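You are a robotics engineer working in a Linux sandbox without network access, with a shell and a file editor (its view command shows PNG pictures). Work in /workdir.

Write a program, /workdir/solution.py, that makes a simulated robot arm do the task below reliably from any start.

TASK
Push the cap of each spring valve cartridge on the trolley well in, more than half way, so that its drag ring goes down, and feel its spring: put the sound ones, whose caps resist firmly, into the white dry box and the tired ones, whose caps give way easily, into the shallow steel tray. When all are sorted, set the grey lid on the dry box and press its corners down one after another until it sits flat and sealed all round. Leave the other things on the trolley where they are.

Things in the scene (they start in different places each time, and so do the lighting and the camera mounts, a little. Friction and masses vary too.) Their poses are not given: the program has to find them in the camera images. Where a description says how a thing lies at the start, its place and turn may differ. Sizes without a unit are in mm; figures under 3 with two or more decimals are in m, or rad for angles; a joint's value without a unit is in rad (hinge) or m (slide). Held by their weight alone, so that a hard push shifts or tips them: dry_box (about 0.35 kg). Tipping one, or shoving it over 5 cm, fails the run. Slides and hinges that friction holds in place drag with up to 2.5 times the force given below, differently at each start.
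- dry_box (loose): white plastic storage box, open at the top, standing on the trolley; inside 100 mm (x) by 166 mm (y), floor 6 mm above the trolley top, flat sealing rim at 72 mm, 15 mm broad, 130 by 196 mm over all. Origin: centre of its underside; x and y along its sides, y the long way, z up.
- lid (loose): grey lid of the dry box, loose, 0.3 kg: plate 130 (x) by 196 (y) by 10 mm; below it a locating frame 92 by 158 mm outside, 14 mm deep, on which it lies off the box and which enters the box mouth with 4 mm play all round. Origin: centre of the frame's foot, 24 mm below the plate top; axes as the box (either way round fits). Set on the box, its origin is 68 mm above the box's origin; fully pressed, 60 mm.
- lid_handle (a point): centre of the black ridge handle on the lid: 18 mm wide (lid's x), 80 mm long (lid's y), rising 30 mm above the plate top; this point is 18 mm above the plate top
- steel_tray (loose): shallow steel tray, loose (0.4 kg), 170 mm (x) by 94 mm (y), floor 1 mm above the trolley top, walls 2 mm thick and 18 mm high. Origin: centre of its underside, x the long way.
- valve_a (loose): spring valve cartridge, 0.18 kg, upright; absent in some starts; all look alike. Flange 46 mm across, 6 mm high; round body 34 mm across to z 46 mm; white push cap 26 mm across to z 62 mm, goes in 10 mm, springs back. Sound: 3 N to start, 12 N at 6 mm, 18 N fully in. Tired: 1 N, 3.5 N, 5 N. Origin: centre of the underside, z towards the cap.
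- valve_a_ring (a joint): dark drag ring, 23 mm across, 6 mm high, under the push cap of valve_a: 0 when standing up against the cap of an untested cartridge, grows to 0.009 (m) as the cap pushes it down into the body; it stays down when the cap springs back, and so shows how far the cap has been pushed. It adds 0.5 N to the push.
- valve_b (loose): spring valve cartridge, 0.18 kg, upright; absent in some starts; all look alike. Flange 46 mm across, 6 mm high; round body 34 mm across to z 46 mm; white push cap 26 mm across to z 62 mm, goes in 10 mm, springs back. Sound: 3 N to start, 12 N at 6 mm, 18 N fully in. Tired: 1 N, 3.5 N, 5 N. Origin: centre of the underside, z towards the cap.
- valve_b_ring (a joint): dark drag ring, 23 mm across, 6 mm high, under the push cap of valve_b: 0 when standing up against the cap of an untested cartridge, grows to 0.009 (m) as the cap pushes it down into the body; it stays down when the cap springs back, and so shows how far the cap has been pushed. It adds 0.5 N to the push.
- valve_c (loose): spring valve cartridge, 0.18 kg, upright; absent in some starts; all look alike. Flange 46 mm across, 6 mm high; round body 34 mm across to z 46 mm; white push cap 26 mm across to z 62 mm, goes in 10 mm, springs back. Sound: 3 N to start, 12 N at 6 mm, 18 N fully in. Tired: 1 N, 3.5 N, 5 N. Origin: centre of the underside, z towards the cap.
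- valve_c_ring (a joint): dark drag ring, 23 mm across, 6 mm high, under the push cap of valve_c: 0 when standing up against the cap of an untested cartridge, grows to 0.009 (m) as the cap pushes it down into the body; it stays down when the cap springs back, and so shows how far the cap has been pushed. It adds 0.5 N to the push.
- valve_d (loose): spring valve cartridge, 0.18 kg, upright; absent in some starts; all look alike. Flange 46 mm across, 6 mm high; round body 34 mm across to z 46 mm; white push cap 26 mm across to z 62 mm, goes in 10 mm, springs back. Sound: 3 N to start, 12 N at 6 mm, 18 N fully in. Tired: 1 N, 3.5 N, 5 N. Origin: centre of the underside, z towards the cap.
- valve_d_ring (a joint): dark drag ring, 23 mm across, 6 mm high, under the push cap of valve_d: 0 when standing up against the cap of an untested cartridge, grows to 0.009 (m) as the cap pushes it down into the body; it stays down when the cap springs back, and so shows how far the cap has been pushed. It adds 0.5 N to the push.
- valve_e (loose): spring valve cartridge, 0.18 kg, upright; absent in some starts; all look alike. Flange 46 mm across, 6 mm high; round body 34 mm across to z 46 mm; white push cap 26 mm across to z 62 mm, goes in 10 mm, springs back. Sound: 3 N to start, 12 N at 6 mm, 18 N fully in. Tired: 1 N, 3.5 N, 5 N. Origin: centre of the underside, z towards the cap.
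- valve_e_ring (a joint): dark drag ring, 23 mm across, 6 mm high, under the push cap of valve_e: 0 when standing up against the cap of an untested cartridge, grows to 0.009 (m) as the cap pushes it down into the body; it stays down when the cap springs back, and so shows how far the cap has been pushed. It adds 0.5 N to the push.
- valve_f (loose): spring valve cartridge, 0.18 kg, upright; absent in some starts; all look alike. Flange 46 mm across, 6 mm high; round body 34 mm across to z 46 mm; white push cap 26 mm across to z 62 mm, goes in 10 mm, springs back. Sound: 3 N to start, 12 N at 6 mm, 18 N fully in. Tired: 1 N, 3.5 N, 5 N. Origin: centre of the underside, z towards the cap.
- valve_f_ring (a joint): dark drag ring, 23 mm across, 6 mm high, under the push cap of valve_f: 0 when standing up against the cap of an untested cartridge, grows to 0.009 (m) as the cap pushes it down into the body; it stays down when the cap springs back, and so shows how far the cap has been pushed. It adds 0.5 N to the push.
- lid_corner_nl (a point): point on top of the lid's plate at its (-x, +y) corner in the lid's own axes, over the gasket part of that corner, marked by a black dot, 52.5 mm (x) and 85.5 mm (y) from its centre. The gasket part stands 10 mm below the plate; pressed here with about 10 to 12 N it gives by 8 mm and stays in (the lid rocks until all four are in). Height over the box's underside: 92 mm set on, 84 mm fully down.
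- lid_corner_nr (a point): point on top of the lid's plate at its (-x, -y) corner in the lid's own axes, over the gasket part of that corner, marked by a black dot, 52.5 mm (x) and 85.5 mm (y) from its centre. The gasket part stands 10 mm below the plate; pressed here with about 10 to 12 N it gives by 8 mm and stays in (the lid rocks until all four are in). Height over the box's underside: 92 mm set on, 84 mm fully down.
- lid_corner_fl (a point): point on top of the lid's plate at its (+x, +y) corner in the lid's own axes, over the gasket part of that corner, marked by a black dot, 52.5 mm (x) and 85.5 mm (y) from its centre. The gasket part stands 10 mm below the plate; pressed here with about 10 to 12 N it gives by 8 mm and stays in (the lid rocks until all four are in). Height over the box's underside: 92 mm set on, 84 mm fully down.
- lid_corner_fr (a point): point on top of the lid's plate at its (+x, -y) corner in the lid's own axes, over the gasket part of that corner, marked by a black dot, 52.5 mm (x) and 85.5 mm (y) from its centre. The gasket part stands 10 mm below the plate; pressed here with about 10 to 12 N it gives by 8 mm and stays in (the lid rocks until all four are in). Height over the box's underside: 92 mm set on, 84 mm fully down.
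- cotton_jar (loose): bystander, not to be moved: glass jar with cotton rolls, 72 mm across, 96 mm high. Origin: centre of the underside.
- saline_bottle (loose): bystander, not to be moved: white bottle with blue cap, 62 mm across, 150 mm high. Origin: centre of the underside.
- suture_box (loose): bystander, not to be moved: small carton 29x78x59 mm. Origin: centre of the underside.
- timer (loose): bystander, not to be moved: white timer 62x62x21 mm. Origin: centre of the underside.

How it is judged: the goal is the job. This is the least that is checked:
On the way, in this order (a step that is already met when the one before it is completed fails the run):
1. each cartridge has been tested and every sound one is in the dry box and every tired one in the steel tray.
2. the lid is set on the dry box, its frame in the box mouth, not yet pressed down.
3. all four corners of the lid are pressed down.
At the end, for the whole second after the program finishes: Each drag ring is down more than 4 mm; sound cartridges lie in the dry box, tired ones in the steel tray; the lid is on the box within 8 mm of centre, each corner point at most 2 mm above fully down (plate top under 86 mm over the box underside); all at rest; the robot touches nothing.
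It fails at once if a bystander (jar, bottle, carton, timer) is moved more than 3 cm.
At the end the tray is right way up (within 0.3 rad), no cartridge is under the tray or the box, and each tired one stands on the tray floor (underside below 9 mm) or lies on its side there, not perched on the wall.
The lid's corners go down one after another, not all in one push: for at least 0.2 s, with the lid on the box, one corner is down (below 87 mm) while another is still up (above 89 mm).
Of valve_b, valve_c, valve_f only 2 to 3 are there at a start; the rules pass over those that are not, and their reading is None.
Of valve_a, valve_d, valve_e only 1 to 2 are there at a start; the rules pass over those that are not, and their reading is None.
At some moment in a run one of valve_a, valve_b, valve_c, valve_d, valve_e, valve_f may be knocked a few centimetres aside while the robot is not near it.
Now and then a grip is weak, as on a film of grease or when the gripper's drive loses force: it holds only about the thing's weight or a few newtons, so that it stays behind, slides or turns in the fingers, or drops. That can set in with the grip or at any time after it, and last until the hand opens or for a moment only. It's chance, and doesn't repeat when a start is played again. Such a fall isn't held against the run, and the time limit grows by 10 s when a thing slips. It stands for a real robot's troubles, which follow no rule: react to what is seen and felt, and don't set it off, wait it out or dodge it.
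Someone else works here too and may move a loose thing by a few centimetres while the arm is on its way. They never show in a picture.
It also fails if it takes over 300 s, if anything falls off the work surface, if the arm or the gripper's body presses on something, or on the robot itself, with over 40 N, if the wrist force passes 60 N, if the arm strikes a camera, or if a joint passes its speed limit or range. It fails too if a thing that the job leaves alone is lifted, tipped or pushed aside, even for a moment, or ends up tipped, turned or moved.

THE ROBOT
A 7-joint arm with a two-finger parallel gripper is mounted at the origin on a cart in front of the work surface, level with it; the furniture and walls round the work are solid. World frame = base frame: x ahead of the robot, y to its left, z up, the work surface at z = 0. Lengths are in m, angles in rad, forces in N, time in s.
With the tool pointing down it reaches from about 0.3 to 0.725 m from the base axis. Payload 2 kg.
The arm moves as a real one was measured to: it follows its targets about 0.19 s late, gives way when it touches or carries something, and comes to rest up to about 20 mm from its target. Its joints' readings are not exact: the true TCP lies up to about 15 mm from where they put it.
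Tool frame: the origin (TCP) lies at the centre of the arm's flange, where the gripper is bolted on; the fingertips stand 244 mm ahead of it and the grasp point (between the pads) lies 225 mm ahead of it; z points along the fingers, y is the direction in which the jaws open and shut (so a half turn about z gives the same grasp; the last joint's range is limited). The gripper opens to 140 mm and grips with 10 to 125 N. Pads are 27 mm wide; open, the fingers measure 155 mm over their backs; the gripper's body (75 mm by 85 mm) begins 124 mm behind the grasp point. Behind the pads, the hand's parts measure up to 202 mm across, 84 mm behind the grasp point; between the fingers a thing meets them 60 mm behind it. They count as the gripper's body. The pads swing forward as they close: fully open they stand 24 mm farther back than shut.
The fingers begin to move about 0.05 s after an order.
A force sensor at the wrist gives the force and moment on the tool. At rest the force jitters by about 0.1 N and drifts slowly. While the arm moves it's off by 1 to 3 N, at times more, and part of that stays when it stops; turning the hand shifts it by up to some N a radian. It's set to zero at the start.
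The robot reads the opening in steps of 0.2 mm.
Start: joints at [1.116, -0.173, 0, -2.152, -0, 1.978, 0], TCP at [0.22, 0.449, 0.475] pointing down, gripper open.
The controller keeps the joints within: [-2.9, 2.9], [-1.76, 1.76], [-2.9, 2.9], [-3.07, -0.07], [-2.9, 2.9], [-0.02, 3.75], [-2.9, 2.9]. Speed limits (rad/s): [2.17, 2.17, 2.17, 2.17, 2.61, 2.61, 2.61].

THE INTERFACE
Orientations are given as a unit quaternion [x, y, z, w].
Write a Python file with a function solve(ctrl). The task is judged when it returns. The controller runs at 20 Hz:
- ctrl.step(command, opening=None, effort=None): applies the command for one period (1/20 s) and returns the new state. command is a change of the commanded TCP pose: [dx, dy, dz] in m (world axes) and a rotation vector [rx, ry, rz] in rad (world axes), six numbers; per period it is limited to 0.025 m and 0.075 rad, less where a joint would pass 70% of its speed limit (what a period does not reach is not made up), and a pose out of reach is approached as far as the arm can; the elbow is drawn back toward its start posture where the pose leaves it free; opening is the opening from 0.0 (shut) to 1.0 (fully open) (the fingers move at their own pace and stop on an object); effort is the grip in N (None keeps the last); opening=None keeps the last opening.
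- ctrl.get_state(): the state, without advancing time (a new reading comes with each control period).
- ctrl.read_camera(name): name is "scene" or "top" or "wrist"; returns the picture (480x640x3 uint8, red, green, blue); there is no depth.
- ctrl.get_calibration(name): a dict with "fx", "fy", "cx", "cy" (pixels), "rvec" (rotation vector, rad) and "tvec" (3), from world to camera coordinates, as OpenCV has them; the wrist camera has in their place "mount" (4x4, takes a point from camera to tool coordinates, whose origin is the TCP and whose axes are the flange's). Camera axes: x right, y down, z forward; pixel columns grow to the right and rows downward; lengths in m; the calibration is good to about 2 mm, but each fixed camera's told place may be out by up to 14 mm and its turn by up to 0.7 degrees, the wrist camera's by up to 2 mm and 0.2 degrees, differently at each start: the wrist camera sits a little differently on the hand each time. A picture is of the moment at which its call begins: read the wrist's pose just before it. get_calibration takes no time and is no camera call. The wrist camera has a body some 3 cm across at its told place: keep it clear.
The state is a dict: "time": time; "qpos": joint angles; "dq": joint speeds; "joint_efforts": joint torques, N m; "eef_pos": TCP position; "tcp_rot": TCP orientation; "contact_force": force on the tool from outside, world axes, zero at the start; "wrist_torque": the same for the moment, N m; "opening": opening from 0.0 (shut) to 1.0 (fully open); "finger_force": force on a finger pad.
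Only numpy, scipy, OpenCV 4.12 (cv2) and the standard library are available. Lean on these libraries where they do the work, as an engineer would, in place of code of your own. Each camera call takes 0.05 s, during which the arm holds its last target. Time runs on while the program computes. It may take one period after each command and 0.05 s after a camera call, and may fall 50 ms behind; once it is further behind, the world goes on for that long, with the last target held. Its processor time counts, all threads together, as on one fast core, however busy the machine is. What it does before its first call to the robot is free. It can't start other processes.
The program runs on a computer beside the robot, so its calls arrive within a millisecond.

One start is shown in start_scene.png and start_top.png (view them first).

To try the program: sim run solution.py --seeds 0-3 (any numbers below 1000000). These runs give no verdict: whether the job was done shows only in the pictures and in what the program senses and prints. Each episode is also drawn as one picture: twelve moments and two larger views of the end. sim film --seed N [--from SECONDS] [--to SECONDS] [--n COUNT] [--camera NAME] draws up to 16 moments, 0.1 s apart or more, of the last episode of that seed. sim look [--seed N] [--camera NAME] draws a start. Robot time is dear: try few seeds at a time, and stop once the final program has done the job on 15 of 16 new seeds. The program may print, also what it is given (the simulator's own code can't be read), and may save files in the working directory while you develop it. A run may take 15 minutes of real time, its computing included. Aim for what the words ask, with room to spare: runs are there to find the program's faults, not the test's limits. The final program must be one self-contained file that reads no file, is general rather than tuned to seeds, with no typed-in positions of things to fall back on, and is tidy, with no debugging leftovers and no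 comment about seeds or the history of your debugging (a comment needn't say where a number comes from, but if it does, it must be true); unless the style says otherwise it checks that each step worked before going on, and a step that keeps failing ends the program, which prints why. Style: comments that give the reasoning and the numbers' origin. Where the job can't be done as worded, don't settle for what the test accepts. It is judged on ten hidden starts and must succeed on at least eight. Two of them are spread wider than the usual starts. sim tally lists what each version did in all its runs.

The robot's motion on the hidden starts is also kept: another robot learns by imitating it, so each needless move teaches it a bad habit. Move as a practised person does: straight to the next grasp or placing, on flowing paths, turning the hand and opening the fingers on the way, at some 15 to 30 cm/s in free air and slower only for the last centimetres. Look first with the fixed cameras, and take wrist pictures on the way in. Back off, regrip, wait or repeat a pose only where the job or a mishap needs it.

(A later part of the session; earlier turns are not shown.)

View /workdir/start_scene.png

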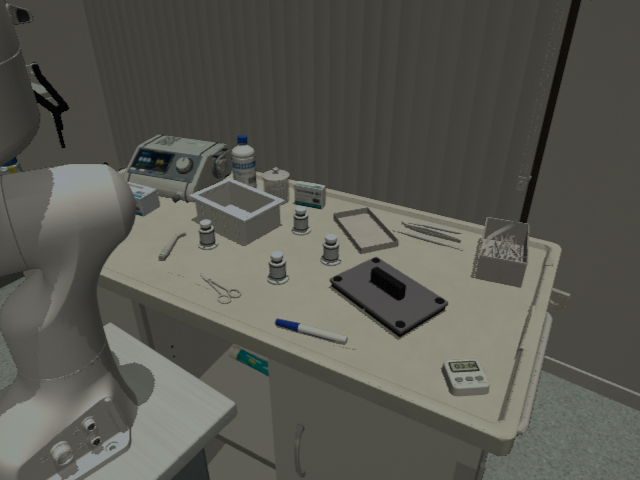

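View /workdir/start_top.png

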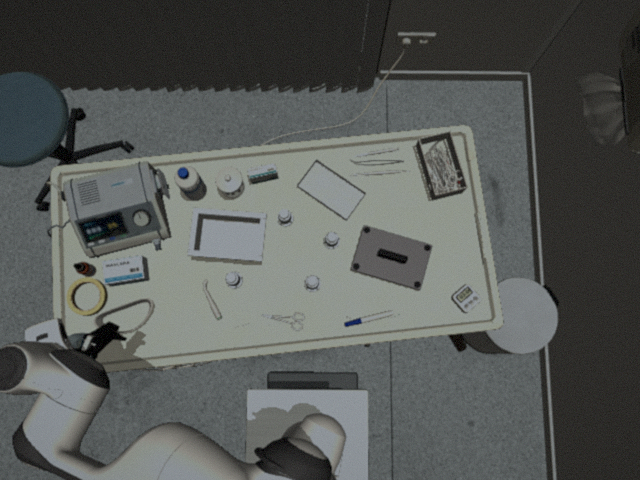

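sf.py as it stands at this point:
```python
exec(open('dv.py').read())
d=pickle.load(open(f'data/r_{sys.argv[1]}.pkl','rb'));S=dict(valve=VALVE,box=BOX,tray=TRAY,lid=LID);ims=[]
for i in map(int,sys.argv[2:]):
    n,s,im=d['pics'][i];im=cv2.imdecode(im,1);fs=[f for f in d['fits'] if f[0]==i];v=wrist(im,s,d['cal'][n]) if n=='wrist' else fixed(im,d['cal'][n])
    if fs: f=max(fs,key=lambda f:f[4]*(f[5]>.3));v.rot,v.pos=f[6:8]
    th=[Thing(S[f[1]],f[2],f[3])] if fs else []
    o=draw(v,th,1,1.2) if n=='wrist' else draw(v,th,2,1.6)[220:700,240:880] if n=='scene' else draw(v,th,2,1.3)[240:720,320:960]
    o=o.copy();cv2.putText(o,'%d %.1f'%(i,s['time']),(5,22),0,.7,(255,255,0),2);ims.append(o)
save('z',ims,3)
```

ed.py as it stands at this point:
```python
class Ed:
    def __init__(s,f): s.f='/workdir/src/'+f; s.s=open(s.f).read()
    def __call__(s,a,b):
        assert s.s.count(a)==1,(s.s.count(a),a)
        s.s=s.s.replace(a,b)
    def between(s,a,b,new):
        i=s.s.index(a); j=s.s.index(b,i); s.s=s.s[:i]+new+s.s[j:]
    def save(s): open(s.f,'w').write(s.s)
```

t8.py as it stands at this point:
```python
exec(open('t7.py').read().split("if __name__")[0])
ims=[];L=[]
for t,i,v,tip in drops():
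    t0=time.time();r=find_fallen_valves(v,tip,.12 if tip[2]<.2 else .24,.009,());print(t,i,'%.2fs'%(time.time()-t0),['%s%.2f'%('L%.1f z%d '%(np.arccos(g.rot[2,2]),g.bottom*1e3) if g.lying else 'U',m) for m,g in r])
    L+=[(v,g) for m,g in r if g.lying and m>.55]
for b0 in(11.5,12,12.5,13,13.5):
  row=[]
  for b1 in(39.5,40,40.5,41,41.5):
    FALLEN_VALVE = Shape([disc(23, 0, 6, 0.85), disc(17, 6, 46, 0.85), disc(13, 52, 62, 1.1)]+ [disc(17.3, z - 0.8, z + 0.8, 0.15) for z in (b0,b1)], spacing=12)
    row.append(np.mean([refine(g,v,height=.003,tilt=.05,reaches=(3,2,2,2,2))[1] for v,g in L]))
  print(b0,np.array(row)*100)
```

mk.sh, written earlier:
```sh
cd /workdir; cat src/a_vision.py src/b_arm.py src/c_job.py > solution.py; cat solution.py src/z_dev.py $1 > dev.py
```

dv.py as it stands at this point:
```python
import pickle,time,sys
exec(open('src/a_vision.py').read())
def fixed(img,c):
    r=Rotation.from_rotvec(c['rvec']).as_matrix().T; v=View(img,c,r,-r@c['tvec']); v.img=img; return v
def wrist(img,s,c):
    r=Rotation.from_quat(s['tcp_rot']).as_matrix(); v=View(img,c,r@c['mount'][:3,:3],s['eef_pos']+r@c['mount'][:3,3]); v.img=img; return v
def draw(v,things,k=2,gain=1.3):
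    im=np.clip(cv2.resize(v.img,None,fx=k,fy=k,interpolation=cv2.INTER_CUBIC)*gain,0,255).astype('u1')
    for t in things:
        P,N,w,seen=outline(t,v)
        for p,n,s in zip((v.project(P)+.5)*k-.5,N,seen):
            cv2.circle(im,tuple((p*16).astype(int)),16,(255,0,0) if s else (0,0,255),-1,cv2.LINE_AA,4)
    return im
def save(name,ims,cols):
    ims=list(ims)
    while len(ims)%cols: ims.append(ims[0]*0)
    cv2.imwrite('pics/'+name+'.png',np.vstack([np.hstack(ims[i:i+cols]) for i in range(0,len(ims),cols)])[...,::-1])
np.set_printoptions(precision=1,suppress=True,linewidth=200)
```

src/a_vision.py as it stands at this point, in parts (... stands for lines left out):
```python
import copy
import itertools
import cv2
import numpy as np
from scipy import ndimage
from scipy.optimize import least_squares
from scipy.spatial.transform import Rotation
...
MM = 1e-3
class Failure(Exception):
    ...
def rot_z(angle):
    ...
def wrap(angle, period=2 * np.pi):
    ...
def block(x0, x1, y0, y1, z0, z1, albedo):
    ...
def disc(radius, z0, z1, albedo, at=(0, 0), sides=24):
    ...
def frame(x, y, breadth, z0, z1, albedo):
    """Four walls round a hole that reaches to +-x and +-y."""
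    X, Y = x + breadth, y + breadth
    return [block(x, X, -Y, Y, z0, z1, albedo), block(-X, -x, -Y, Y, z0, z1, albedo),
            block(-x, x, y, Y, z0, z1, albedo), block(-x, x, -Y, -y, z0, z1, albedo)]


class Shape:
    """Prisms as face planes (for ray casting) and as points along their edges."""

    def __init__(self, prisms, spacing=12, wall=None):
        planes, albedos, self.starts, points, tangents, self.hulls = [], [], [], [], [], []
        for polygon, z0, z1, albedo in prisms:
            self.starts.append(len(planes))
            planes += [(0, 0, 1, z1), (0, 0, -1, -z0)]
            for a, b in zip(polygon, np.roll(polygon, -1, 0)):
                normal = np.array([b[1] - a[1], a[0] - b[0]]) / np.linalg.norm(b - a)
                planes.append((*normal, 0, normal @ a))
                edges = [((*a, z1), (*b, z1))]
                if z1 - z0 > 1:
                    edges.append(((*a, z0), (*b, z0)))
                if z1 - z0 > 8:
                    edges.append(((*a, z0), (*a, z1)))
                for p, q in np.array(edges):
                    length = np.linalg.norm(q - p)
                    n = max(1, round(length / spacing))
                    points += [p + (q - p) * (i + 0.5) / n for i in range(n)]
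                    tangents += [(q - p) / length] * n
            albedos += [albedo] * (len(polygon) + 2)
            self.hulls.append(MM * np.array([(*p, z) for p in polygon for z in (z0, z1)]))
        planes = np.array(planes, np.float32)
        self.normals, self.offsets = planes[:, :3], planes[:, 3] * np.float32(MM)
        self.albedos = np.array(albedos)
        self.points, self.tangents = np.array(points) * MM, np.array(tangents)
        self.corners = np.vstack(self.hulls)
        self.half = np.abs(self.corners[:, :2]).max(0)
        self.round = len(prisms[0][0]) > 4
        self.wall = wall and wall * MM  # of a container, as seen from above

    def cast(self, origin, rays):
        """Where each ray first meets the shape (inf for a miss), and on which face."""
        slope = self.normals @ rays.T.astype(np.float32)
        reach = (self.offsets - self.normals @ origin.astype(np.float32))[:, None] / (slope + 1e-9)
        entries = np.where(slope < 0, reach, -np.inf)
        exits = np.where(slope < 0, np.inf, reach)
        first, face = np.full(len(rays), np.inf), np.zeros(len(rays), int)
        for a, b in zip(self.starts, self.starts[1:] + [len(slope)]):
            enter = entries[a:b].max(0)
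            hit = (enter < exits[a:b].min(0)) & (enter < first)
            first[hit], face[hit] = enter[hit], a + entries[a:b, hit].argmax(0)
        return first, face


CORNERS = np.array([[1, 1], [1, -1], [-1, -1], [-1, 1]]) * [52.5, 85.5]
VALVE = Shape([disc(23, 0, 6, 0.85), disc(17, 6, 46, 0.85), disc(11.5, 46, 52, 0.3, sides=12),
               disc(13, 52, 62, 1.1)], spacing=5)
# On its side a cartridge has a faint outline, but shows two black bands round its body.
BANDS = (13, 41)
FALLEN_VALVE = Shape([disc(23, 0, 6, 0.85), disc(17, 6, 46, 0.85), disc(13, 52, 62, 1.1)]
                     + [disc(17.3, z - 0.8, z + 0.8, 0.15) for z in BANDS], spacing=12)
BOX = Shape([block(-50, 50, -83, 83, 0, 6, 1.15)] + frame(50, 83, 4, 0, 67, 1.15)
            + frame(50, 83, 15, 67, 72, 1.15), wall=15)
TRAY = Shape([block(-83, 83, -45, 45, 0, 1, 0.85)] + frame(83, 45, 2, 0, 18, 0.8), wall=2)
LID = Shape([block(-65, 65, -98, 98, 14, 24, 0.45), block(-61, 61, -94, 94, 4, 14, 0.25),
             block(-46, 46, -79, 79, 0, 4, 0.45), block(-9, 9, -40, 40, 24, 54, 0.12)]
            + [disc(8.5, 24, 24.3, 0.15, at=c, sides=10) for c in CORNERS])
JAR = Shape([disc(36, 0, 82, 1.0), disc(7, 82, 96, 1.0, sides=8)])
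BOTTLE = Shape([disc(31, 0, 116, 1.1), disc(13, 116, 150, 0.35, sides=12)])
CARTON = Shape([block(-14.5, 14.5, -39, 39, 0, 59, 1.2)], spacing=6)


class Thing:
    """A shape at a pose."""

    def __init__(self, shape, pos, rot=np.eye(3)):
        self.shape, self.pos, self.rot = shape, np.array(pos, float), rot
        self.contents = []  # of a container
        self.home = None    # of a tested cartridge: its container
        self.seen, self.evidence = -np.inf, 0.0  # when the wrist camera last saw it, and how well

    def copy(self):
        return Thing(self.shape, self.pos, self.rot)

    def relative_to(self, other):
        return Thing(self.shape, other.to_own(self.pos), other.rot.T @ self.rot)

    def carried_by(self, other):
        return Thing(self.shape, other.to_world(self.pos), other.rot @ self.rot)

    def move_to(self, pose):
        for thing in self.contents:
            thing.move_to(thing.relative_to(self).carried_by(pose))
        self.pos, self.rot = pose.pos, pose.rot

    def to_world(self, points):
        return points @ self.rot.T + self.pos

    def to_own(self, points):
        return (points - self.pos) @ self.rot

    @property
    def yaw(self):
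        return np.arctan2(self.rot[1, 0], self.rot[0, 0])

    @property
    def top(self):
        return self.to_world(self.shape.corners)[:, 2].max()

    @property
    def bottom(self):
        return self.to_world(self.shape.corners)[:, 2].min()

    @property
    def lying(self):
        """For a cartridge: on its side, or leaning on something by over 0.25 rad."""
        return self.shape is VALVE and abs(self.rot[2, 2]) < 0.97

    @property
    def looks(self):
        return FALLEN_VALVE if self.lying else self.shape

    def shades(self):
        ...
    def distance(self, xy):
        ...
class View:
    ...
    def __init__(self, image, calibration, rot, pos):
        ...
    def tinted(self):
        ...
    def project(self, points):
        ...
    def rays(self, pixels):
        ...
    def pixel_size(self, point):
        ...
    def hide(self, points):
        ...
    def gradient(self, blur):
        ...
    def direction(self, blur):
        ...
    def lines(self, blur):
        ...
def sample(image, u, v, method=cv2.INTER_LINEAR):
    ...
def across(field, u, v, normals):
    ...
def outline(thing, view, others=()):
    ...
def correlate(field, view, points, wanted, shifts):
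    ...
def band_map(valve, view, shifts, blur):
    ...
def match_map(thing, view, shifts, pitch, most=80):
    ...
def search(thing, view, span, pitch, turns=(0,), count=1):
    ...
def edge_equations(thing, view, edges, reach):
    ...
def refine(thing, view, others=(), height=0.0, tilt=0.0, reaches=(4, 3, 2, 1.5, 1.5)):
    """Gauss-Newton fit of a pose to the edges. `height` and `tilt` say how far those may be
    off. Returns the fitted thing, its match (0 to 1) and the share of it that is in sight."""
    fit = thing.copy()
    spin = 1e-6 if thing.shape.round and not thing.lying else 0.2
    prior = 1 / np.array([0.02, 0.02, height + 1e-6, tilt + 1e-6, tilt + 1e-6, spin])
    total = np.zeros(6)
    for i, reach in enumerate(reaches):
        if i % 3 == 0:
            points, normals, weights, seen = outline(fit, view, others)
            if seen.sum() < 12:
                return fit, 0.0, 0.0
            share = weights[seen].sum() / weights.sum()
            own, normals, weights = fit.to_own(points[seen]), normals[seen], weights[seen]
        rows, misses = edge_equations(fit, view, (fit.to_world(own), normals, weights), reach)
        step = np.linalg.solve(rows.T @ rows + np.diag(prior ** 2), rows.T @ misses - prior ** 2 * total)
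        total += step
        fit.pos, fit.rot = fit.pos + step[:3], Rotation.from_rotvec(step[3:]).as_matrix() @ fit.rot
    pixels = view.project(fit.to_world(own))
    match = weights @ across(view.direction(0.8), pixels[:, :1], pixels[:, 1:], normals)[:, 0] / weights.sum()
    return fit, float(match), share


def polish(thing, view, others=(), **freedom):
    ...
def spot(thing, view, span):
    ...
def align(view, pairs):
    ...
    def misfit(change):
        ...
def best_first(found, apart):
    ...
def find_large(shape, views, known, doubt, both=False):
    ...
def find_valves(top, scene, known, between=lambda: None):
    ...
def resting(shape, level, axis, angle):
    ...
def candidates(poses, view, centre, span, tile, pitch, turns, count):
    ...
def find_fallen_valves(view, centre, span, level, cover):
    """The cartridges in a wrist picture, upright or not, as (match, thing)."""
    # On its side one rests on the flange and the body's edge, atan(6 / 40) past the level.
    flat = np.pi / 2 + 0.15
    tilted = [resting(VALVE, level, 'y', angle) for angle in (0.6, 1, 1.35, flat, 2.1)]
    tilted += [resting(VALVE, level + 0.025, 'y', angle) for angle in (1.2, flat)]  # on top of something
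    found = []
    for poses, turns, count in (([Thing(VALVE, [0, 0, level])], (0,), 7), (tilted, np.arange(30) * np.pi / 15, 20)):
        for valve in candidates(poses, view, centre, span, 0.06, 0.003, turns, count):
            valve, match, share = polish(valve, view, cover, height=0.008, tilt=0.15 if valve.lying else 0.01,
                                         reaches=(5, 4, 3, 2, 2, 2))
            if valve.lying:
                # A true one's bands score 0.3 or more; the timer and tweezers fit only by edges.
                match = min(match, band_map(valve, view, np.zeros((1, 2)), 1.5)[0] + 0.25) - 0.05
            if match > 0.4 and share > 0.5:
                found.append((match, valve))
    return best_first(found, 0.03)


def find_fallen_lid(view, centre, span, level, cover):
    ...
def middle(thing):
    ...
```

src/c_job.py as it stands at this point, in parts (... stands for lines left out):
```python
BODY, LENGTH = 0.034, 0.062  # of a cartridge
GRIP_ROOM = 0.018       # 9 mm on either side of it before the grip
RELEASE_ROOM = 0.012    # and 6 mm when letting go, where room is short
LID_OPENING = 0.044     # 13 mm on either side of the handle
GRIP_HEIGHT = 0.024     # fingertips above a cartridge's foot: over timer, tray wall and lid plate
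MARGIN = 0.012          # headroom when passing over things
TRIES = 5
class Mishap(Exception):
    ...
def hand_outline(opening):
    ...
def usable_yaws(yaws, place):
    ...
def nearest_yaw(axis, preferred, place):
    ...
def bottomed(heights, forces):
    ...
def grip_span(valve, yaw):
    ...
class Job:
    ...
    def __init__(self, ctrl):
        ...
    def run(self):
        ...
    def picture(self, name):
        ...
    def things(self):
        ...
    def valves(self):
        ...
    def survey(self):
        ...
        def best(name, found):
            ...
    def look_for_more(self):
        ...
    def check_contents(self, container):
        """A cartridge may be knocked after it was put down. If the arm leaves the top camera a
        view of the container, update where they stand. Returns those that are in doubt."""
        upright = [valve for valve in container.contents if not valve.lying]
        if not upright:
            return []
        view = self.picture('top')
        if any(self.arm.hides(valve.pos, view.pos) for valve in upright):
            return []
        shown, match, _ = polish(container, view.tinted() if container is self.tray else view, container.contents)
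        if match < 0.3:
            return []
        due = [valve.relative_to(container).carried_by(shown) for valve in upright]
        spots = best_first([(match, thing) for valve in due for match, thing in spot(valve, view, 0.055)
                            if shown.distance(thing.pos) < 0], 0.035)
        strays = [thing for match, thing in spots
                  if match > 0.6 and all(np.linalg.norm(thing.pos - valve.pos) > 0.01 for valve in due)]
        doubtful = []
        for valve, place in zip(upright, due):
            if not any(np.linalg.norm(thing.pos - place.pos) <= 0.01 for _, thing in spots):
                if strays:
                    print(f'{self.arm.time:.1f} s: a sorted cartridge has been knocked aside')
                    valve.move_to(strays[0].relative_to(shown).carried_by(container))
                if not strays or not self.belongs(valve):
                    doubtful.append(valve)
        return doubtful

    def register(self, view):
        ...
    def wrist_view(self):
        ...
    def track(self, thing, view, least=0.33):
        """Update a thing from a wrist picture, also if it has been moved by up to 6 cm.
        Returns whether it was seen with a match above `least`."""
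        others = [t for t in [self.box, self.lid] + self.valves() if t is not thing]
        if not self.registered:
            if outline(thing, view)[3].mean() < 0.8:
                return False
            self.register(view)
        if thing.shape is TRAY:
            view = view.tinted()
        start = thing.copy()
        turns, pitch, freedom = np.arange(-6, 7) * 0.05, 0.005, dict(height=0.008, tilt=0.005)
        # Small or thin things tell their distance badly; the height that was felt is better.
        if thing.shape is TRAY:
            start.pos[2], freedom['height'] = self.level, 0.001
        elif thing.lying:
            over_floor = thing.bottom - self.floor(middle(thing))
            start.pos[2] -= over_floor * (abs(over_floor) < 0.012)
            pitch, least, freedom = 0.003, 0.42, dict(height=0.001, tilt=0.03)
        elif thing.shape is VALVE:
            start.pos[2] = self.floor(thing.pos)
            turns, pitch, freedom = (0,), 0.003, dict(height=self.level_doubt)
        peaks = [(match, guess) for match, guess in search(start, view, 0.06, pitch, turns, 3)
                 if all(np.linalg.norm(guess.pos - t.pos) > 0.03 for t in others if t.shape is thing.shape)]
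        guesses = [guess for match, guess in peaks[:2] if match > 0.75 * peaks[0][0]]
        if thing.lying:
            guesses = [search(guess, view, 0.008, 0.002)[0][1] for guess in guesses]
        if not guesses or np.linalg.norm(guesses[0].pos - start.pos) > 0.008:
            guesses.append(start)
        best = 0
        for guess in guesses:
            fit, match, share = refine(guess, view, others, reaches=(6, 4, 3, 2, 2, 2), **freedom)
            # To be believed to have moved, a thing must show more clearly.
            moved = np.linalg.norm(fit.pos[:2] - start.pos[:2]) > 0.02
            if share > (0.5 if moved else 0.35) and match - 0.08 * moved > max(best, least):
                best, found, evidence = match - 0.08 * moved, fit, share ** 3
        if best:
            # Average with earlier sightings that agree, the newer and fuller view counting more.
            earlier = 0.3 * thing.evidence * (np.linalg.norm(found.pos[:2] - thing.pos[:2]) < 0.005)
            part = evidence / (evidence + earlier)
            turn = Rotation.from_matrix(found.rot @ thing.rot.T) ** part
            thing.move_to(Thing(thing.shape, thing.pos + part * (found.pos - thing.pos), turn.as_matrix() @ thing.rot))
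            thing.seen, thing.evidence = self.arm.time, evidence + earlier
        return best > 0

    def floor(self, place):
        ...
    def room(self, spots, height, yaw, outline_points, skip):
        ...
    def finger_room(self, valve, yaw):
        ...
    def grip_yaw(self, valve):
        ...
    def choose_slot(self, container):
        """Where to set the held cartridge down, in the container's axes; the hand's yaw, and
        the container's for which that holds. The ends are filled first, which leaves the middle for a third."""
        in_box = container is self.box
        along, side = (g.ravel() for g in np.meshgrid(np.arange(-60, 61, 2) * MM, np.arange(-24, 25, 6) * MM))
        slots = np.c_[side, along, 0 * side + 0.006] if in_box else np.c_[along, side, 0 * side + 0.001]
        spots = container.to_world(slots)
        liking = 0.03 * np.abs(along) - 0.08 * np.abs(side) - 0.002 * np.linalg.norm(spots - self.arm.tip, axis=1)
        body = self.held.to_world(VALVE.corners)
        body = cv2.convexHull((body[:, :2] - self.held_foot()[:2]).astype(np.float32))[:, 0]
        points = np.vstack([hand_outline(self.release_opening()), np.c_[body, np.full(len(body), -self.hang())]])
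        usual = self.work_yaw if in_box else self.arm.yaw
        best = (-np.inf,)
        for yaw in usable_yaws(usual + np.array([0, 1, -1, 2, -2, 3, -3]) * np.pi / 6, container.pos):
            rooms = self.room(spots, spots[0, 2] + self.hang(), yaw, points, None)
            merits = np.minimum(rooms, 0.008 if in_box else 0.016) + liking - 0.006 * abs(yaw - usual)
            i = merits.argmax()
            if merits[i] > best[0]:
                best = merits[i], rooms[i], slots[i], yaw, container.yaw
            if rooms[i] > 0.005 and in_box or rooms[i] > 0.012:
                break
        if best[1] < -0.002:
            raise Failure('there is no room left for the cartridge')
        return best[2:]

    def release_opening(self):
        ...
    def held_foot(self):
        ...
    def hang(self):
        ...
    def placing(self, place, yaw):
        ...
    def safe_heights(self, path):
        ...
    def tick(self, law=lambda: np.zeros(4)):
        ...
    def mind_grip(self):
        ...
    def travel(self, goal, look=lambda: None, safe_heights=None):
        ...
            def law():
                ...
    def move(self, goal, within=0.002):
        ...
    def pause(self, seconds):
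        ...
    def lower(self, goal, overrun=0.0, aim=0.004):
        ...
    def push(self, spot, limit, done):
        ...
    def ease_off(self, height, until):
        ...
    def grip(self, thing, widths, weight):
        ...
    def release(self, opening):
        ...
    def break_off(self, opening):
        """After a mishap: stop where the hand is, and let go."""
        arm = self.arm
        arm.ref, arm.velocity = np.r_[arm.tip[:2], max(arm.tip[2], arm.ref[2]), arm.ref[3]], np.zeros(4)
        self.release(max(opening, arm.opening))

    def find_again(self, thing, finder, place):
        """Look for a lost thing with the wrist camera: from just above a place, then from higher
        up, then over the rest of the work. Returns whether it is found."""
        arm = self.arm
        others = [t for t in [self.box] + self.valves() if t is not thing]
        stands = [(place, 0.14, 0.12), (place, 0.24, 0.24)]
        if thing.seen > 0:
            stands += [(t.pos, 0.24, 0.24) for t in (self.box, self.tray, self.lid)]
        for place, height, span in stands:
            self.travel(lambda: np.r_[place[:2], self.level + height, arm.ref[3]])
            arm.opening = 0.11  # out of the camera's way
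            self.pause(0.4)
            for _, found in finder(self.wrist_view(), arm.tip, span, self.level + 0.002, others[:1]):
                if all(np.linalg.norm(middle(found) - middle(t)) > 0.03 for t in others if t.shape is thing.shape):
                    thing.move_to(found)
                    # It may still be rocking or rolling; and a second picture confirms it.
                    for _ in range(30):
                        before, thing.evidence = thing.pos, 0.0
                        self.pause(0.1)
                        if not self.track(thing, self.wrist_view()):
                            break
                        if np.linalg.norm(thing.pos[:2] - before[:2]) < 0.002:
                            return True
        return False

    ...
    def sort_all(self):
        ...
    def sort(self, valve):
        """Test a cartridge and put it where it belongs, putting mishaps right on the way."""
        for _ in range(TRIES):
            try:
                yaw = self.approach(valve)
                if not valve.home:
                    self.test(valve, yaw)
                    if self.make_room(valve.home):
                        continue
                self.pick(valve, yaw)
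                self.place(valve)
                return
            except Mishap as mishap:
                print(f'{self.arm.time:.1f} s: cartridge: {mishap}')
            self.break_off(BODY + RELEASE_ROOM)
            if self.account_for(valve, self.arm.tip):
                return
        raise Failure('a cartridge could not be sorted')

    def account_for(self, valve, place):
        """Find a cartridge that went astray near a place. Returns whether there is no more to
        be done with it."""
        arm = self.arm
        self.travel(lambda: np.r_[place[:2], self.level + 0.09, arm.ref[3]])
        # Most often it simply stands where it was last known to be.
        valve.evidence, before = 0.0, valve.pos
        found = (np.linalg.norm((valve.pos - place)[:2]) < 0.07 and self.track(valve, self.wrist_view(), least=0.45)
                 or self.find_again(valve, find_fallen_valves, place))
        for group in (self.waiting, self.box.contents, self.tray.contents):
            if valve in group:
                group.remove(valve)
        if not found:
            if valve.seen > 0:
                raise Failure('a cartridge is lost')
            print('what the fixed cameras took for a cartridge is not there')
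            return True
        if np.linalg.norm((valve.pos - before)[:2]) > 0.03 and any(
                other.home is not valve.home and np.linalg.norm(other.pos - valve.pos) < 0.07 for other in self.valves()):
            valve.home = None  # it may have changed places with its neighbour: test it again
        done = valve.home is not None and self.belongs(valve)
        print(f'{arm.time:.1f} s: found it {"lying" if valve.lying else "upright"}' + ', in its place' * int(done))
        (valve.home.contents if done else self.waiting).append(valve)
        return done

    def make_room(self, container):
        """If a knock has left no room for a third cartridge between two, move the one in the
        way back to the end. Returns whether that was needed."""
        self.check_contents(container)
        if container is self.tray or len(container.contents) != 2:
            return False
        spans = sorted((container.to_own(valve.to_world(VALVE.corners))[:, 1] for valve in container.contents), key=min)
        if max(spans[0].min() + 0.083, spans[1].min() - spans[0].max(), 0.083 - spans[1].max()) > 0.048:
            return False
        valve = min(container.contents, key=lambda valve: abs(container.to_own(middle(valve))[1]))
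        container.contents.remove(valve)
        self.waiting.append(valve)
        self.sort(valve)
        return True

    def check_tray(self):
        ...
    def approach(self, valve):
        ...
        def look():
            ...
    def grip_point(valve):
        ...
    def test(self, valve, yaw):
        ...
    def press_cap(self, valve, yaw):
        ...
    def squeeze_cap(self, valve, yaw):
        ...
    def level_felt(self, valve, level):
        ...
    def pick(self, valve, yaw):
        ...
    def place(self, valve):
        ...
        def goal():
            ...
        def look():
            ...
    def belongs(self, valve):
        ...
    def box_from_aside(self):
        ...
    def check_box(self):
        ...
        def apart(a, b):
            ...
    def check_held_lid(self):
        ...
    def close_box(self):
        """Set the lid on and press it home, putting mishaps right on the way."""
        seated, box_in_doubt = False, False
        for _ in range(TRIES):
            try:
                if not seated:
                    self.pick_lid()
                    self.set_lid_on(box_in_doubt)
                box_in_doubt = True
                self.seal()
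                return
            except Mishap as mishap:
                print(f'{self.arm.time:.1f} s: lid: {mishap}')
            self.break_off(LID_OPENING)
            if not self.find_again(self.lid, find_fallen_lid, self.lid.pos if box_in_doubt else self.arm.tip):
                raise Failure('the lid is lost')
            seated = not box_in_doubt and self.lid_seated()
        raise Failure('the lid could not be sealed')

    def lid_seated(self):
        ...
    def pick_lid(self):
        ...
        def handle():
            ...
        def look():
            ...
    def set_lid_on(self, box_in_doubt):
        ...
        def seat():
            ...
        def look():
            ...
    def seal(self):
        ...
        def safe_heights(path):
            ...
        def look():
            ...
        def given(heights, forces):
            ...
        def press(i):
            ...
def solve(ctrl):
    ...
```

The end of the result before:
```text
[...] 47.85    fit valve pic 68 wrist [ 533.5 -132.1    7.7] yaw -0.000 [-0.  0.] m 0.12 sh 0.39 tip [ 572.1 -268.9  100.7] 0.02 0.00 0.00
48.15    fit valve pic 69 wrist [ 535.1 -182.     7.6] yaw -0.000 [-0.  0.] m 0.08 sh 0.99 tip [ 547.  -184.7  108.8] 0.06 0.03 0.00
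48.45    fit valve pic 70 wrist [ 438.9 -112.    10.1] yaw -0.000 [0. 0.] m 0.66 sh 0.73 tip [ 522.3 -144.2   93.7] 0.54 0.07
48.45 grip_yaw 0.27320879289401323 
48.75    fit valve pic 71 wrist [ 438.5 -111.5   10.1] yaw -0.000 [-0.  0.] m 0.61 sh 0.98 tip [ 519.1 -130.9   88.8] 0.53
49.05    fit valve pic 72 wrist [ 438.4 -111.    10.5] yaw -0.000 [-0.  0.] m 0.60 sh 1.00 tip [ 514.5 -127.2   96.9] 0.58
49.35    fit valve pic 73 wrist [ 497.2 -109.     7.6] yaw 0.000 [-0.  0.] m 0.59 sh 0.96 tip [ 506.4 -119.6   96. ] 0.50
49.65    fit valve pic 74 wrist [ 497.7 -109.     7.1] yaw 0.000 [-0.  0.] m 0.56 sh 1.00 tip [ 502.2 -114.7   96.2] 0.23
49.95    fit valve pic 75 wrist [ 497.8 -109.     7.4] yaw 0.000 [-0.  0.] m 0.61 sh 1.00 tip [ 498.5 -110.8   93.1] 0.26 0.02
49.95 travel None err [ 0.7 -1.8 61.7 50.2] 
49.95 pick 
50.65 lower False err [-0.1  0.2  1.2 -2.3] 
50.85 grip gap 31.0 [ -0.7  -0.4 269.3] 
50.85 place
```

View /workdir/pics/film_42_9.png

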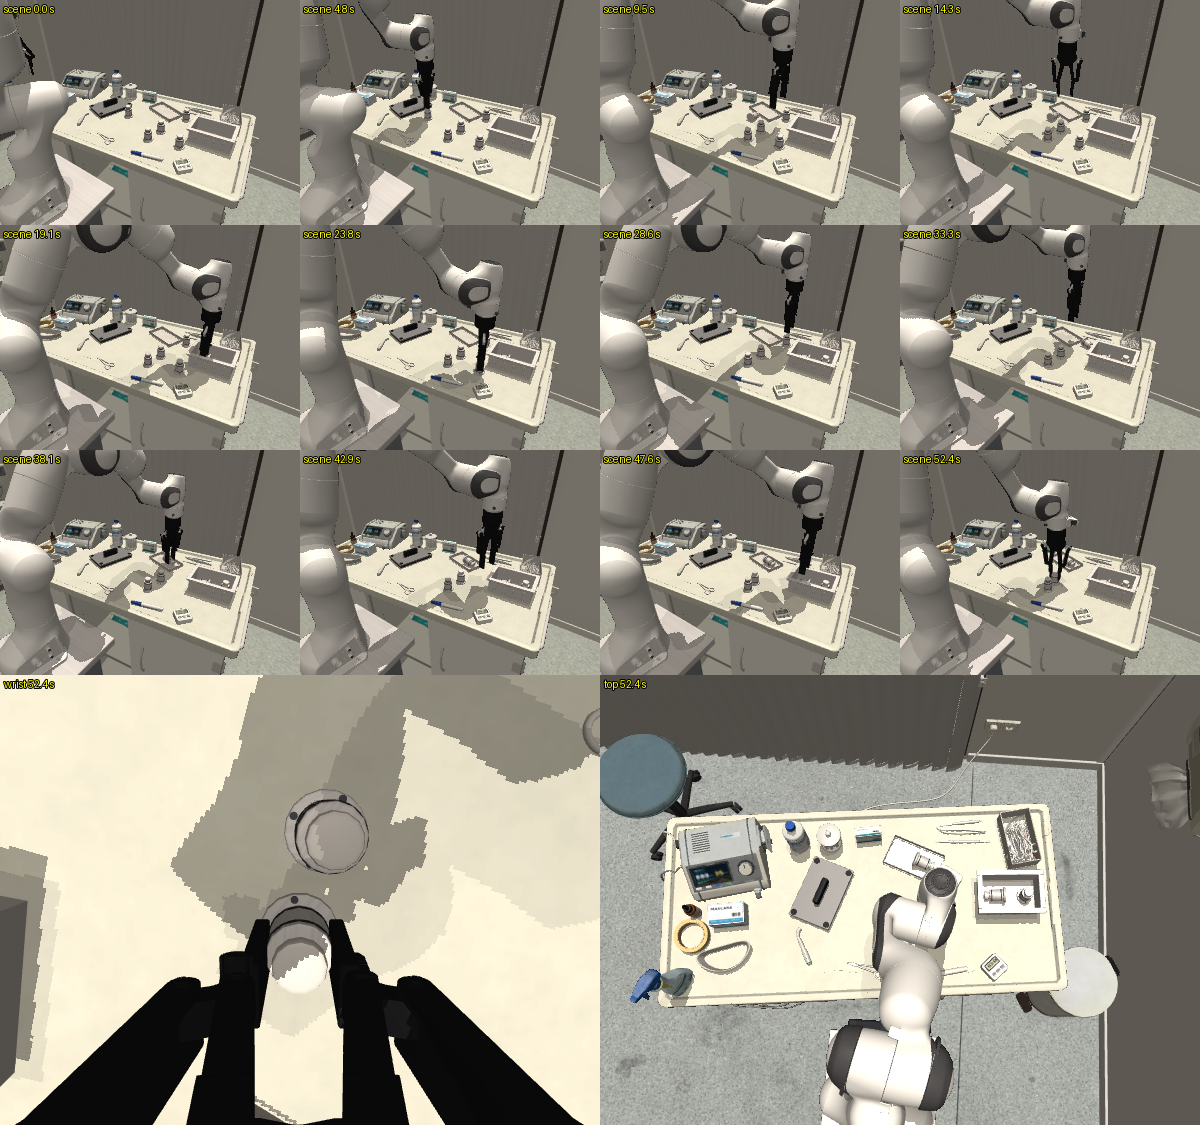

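```bash
cd /workdir; python3 sf.py 072f1 8 9 10 11 20 26
```

View /workdir/pics/z.png

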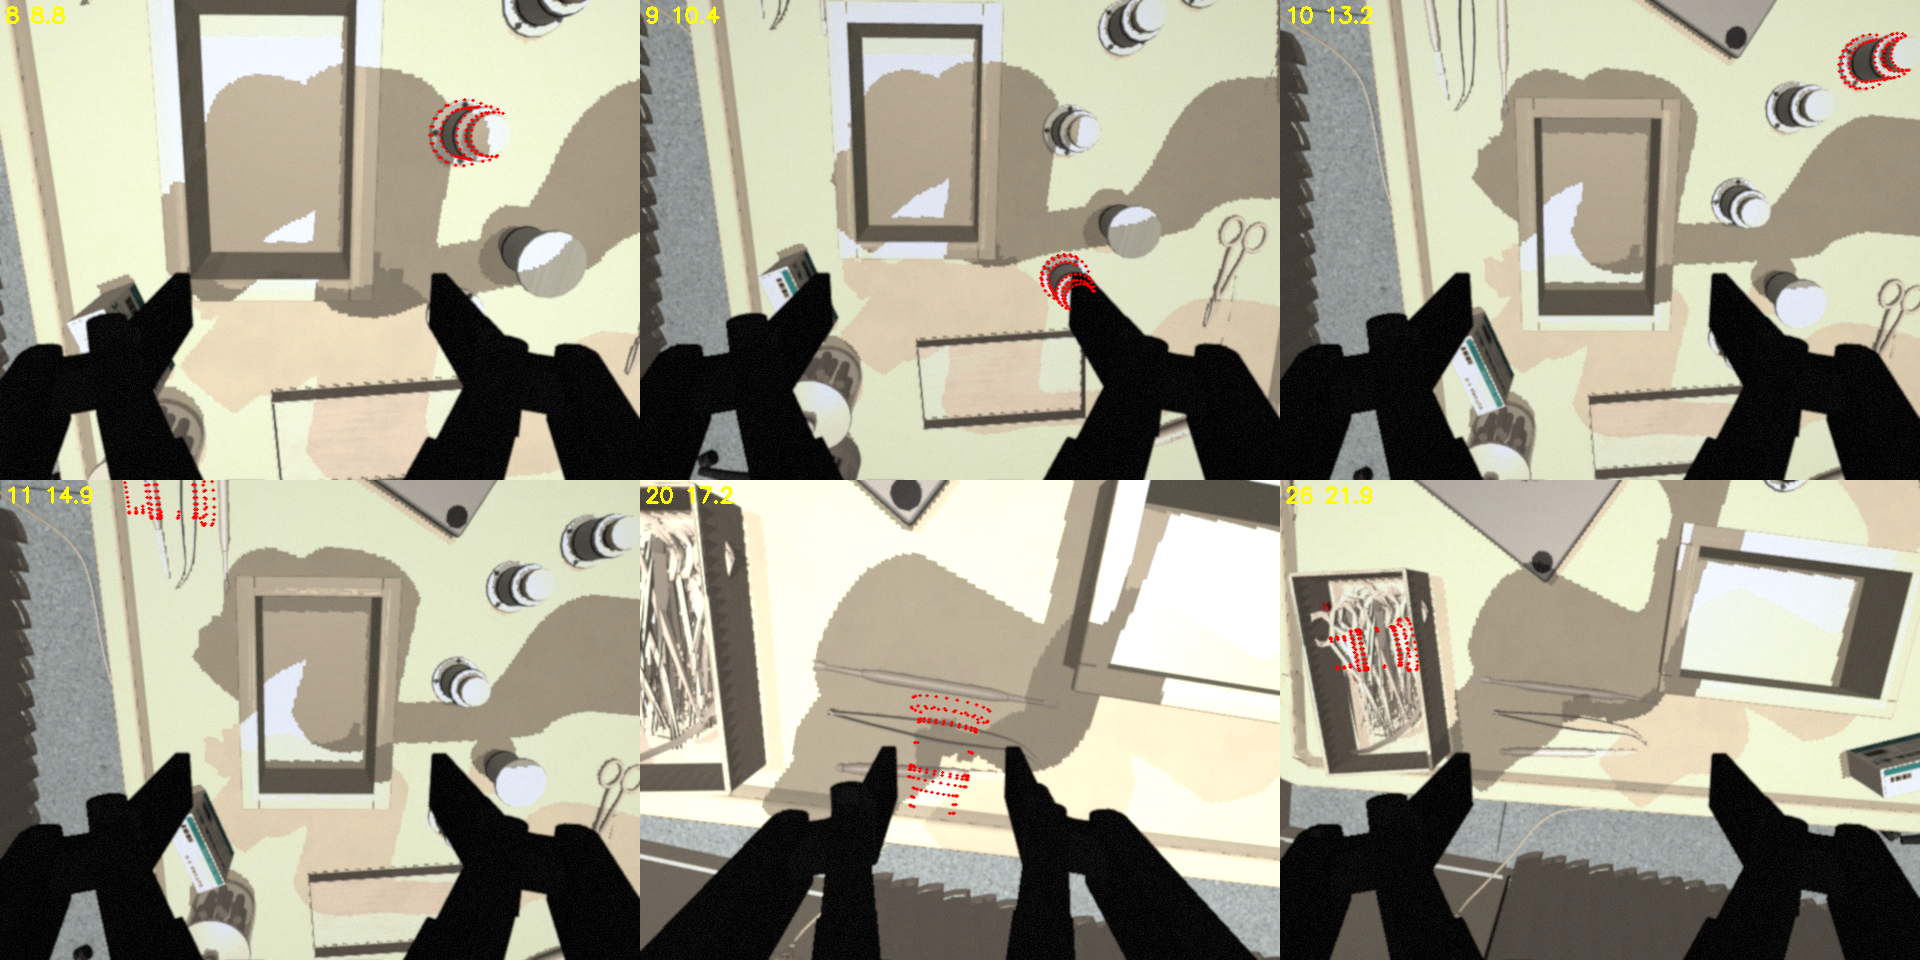

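```bash
cd /workdir; cat > e6.py <<'E'
from ed import Ed
e=Ed('a_vision.py')
e("""    return fit, float(match), share
""","""    if fit.lying:
        # A true one's bands score 0.3 or more; the timer and the tweezers fit only by their edges.
        match = min(match, band_map(fit, view, np.zeros((1, 2)), 1.5)[0] + 0.25) - 0.05
    return fit, float(match), share
""")
e.between("    for poses, turns, count in (([Thing","    return best_first(found, 0.03)",'''    for poses, turns, count in (([Thing(VALVE, [0, 0, level])], (0,), 7), ([resting(VALVE, level, 'y', np.pi)], (0,), 3),
                                (tilted, np.arange(30) * np.pi / 15, 20)):
        for valve in candidates(poses, view, centre, span, 0.06, 0.003, turns, count):
            valve, match, share = polish(valve, view, cover, height=0.008, tilt=0.15 if valve.lying else 0.01,
                                         reaches=(5, 4, 3, 2, 2, 2))
            if match > (0.5 if valve.inverted else 0.4) and share > (0.5 if valve.upright else 0.8):
                found.append((match, valve))
''')
e("""    @property
    def looks(self):
        return FALLEN_VALVE if self.lying else self.shape
""","""    @property
    def inverted(self):
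        return self.rot[2, 2] <= -0.97

    @property
    def upright(self):
        return self.rot[2, 2] >= 0.97

    @property
    def looks(self):
        return FALLEN_VALVE if self.shape is VALVE and not self.upright else self.shape
""")
e.save()
e=Ed('c_job.py')
e("pitch, least, freedom = 0.003, 0.42, dict(height=0.001, tilt=0.03)","pitch, least, freedom = 0.003, 0.38, dict(height=0.001, tilt=0.03)")
e("            start.pos[2] = self.floor(thing.pos)\n","            start.pos[2] = self.floor(thing.pos) + LENGTH * thing.inverted\n")
e("""        best = (-np.inf,)
""","""        # A lying cartridge takes 62 of the box's 166 mm, which leaves less to spare.
        crowded = self.held.lying or any(valve.lying for valve in container.contents)
        wanted = (0.003 if crowded else 0.008) if in_box else 0.016
        best = (-np.inf,)
""")
e("np.minimum(rooms, 0.008 if in_box else 0.016) + liking","np.minimum(rooms, wanted) + liking")
e("""                best = merits[i], rooms[i], slots[i], yaw, container.yaw
            if rooms[i] > 0.005 and in_box or rooms[i] > 0.012:
                break
        if best[1] < -0.002:
            raise Failure('there is no room left for the cartridge')
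        return best[2:]
""","""                best = merits[i], slots[i], yaw, container.yaw
            if rooms[i] > 0.7 * wanted:
                break
        return best[1:]
""")
e("""        if max(spans[0].min() + 0.083, spans[1].min() - spans[0].max(), 0.083 - spans[1].max()) > 0.048:
            return False
        valve = min(container.contents, key=lambda valve: abs(container.to_own(middle(valve))[1]))
""","""        ends = spans[0].min() + 0.083, 0.083 - spans[1].max()
        if max(*ends, spans[1].min() - spans[0].max()) > 0.048 or max(ends) < 0.013:
            return False
        valve = min(container.contents, key=lambda valve: abs(container.to_own(middle(valve))[1]))
""")
e("""            self.break_off(BODY + RELEASE_ROOM)
            if self.account_for(valve, self.arm.tip):
""","""            if self.account_for(valve, self.break_off(BODY + RELEASE_ROOM)):
""")
e("""            self.break_off(LID_OPENING)
            if not self.find_again(self.lid, find_fallen_lid, self.lid.pos if box_in_doubt else self.arm.tip):
""","""            place = self.break_off(LID_OPENING)
            if not self.find_again(self.lid, find_fallen_lid, self.lid.pos if box_in_doubt else place):
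""")
e('''stop where the hand is, and let go."""
        arm = self.arm
''','''stop where the hand is, and let go. Returns where the mishap was."""
        arm = self.arm
        place = arm.tip
''')
e("""        self.release(max(opening, arm.opening))
""","""        self.release(max(opening, arm.opening))
        return place
""")
e("""        stands = [(place, 0.14, 0.12), (place, 0.24, 0.24)]
        if thing.seen > 0:
            stands += [(t.pos, 0.24, 0.24) for t in (self.box, self.tray, self.lid)]
        for place, height, span in stands:
            self.travel(lambda: np.r_[place[:2], self.level + height, arm.ref[3]])
            arm.opening = 0.11  # out of the camera's way
            self.pause(0.4)
""","""        # Open fingers hide the sides of the picture and shut ones its middle, so they take turns.
        stands = [(place, 0.15, 0.12, 0.11), (place, 0.24, 0.24, 0)]
        if thing.seen > 0:
            stands += [(t.pos, 0.24, 0.24, 0.11) for t in (thing, self.box, self.tray, self.lid)]
        for place, height, span, opening in stands:
            def look():
                if arm.tip[2] > self.level + 0.1:
                    arm.opening = opening

            self.travel(lambda: np.r_[place[:2], self.level + height, arm.ref[3]], look)
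            arm.opening = opening
            self.pause(0.4)
""")
e("""        self.travel(lambda: np.r_[place[:2], self.level + 0.09, arm.ref[3]])
        # Most often it simply stands where it was last known to be.
        valve.evidence, before = 0.0, valve.pos
        found = (np.linalg.norm((valve.pos - place)[:2]) < 0.07 and self.track(valve, self.wrist_view(), least=0.45)
                 or self.find_again(valve, find_fallen_valves, place))
""","""        valve.evidence, before, found = 0.0, valve.pos, False
        if np.linalg.norm((valve.pos - place)[:2]) < 0.06:
            # Most often it simply stands where it was last known to be.
            self.travel(lambda: np.r_[before[:2], self.level + 0.09, arm.ref[3]])
            found = self.track(valve, self.wrist_view(), least=0.45)
        found = found or self.find_again(valve, find_fallen_valves, place)
        if found and valve.inverted:
            self.tip_over(valve)
            found = self.find_again(valve, find_fallen_valves, arm.tip) and not valve.inverted
""")
e("""    def make_room(self""",'''    def tip_over(self, valve):
        """A cartridge has landed on its cap: nudge its flange towards the most free room."""
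        arm = self.arm
        ways = [rot_z(angle)[:, 0] for angle in np.arange(12) * np.pi / 6]
        way = max(ways, key=lambda way: min(abs(thing.distance(valve.pos + reach * way))
                                            for thing in self.things() if thing is not valve for reach in (-0.04, 0.06)))
        yaw = nearest_yaw(np.arctan2(way[1], way[0]), arm.ref[3], valve.pos)
        start = np.r_[valve.pos - 0.045 * way - [0, 0, 0.012], yaw]
        arm.opening = 0
        self.travel(lambda: start)
        self.lower(lambda: start)
        # It falls once its weight is past the cap's edge, 13 mm out: 22 mm at the flange.
        end = start + np.r_[0.038 * way, 0]
        while np.linalg.norm(end - arm.ref) > 0.002:
            self.tick(lambda: arm.towards(end, across=0.05))
        self.pause(0.3)

    def make_room(self''')
e("            if not strays or not self.belongs(valve):","            if not strays or not self.belongs(valve):") if 0 else 0
e.save()
E
python3 e6.py; sh mk.sh src/drop2.py;  sed -i 's/^for b0 in/sys.exit()\nfor b0 in/' t8.py; python3 t8.py | cut -c1-100 | head -30; sim run dev.py --seeds 8-9
```

```text
9aa5b 8 1.11s ['U0.64']
9aa5b 9 2.99s ['U0.60', 'U0.58', 'U0.52']
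9aa5b 18 0.94s ['U0.67', 'U0.64', 'U0.59']
9aa5b 19 2.91s ['U0.64', 'U0.60', 'U0.57']
9aa5b 31 1.02s ['U0.65', 'U0.64', 'U0.51']
9aa5b 32 2.86s ['U0.65', 'U0.59', 'U0.47']
9aa5b 42 1.20s ['U0.62', 'U0.61', 'U0.57']
9aa5b 43 3.36s ['U0.63', 'U0.55', 'U0.50', 'U0.50']
seed 8: ran (18.46 s, 1.41 s of it while the program computed)
  peaks (forces smoothed over 0.04 s; joint_speed as a share of its limit): {'wrist_N': 28.86, 'joint_speed': 0.5}; upsets: ['valve_b was moved 16 mm at 11.2 s']
  printed:
    4.5 s: 12.2 N half way in: sound
    6.4 s: the grip is weak; gripping harder
    6.8 s: the cartridge now hangs by its cap
    6.9 s: cartridge: it slipped from the fingers
    8.6 s: found it lying
    11.4 s: cartridge: the fingers came down on something
    12.1 s: found it lying
    13.0 s: cartridge: the fingers came down on something
    13.7 s: found it lying
    14.6 s: cartridge: the fingers came down on something
    15.4 s: found it lying
    16.3 s: cartridge: the fingers came down on something
    17.0 s: found it lying
    STOP a cartridge could not be sorted
    tag 072f1
seed 9: ran (45.84 s, 2.74 s of it while the program computed)
  peaks (forces smoothed over 0.04 s; joint_speed as a share of its limit): {'wrist_N': 29.04, 'joint_speed': 0.6}; upsets: ['valve_b was moved 22 mm at 2.7 s']
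  printed:
    5.2 s: 11.6 N half way in: sound
    7.2 s: the grip is weak; gripping harder
    7.6 s: the cartridge now hangs by its cap
    7.6 s: cartridge: it slipped from the fingers
    9.6 s: found it lying
    16.0 s: cartridge: setting it down did not feel right
    17.1 s: found it lying, in its place
    19.6 s: 12.2 N half way in: sound
    27.2 s: 3.1 N half way in: tired
    28.5 s: the grip is weak; gripping harder
    29.4 s: the cartridge now hangs by its cap
    29.5 s: cartridge: it slipped from the fingers
    31.4 s: found it lying, in its place
    35.0 s: 11.8 N half way in: sound
    36.4 s: the grip is weak; gripping harder
    38.4 s: the place is not as expected; looking again
    41.3 s: the place is not as expected; looking again
    STOP the place for a cartridge cannot be reached
    tag dc4d6
seed 8 drawn, picture: /workdir/pics/film_44_8.png
seed 9 drawn, picture: /workdir/pics/film_44_9.png
2 run
```

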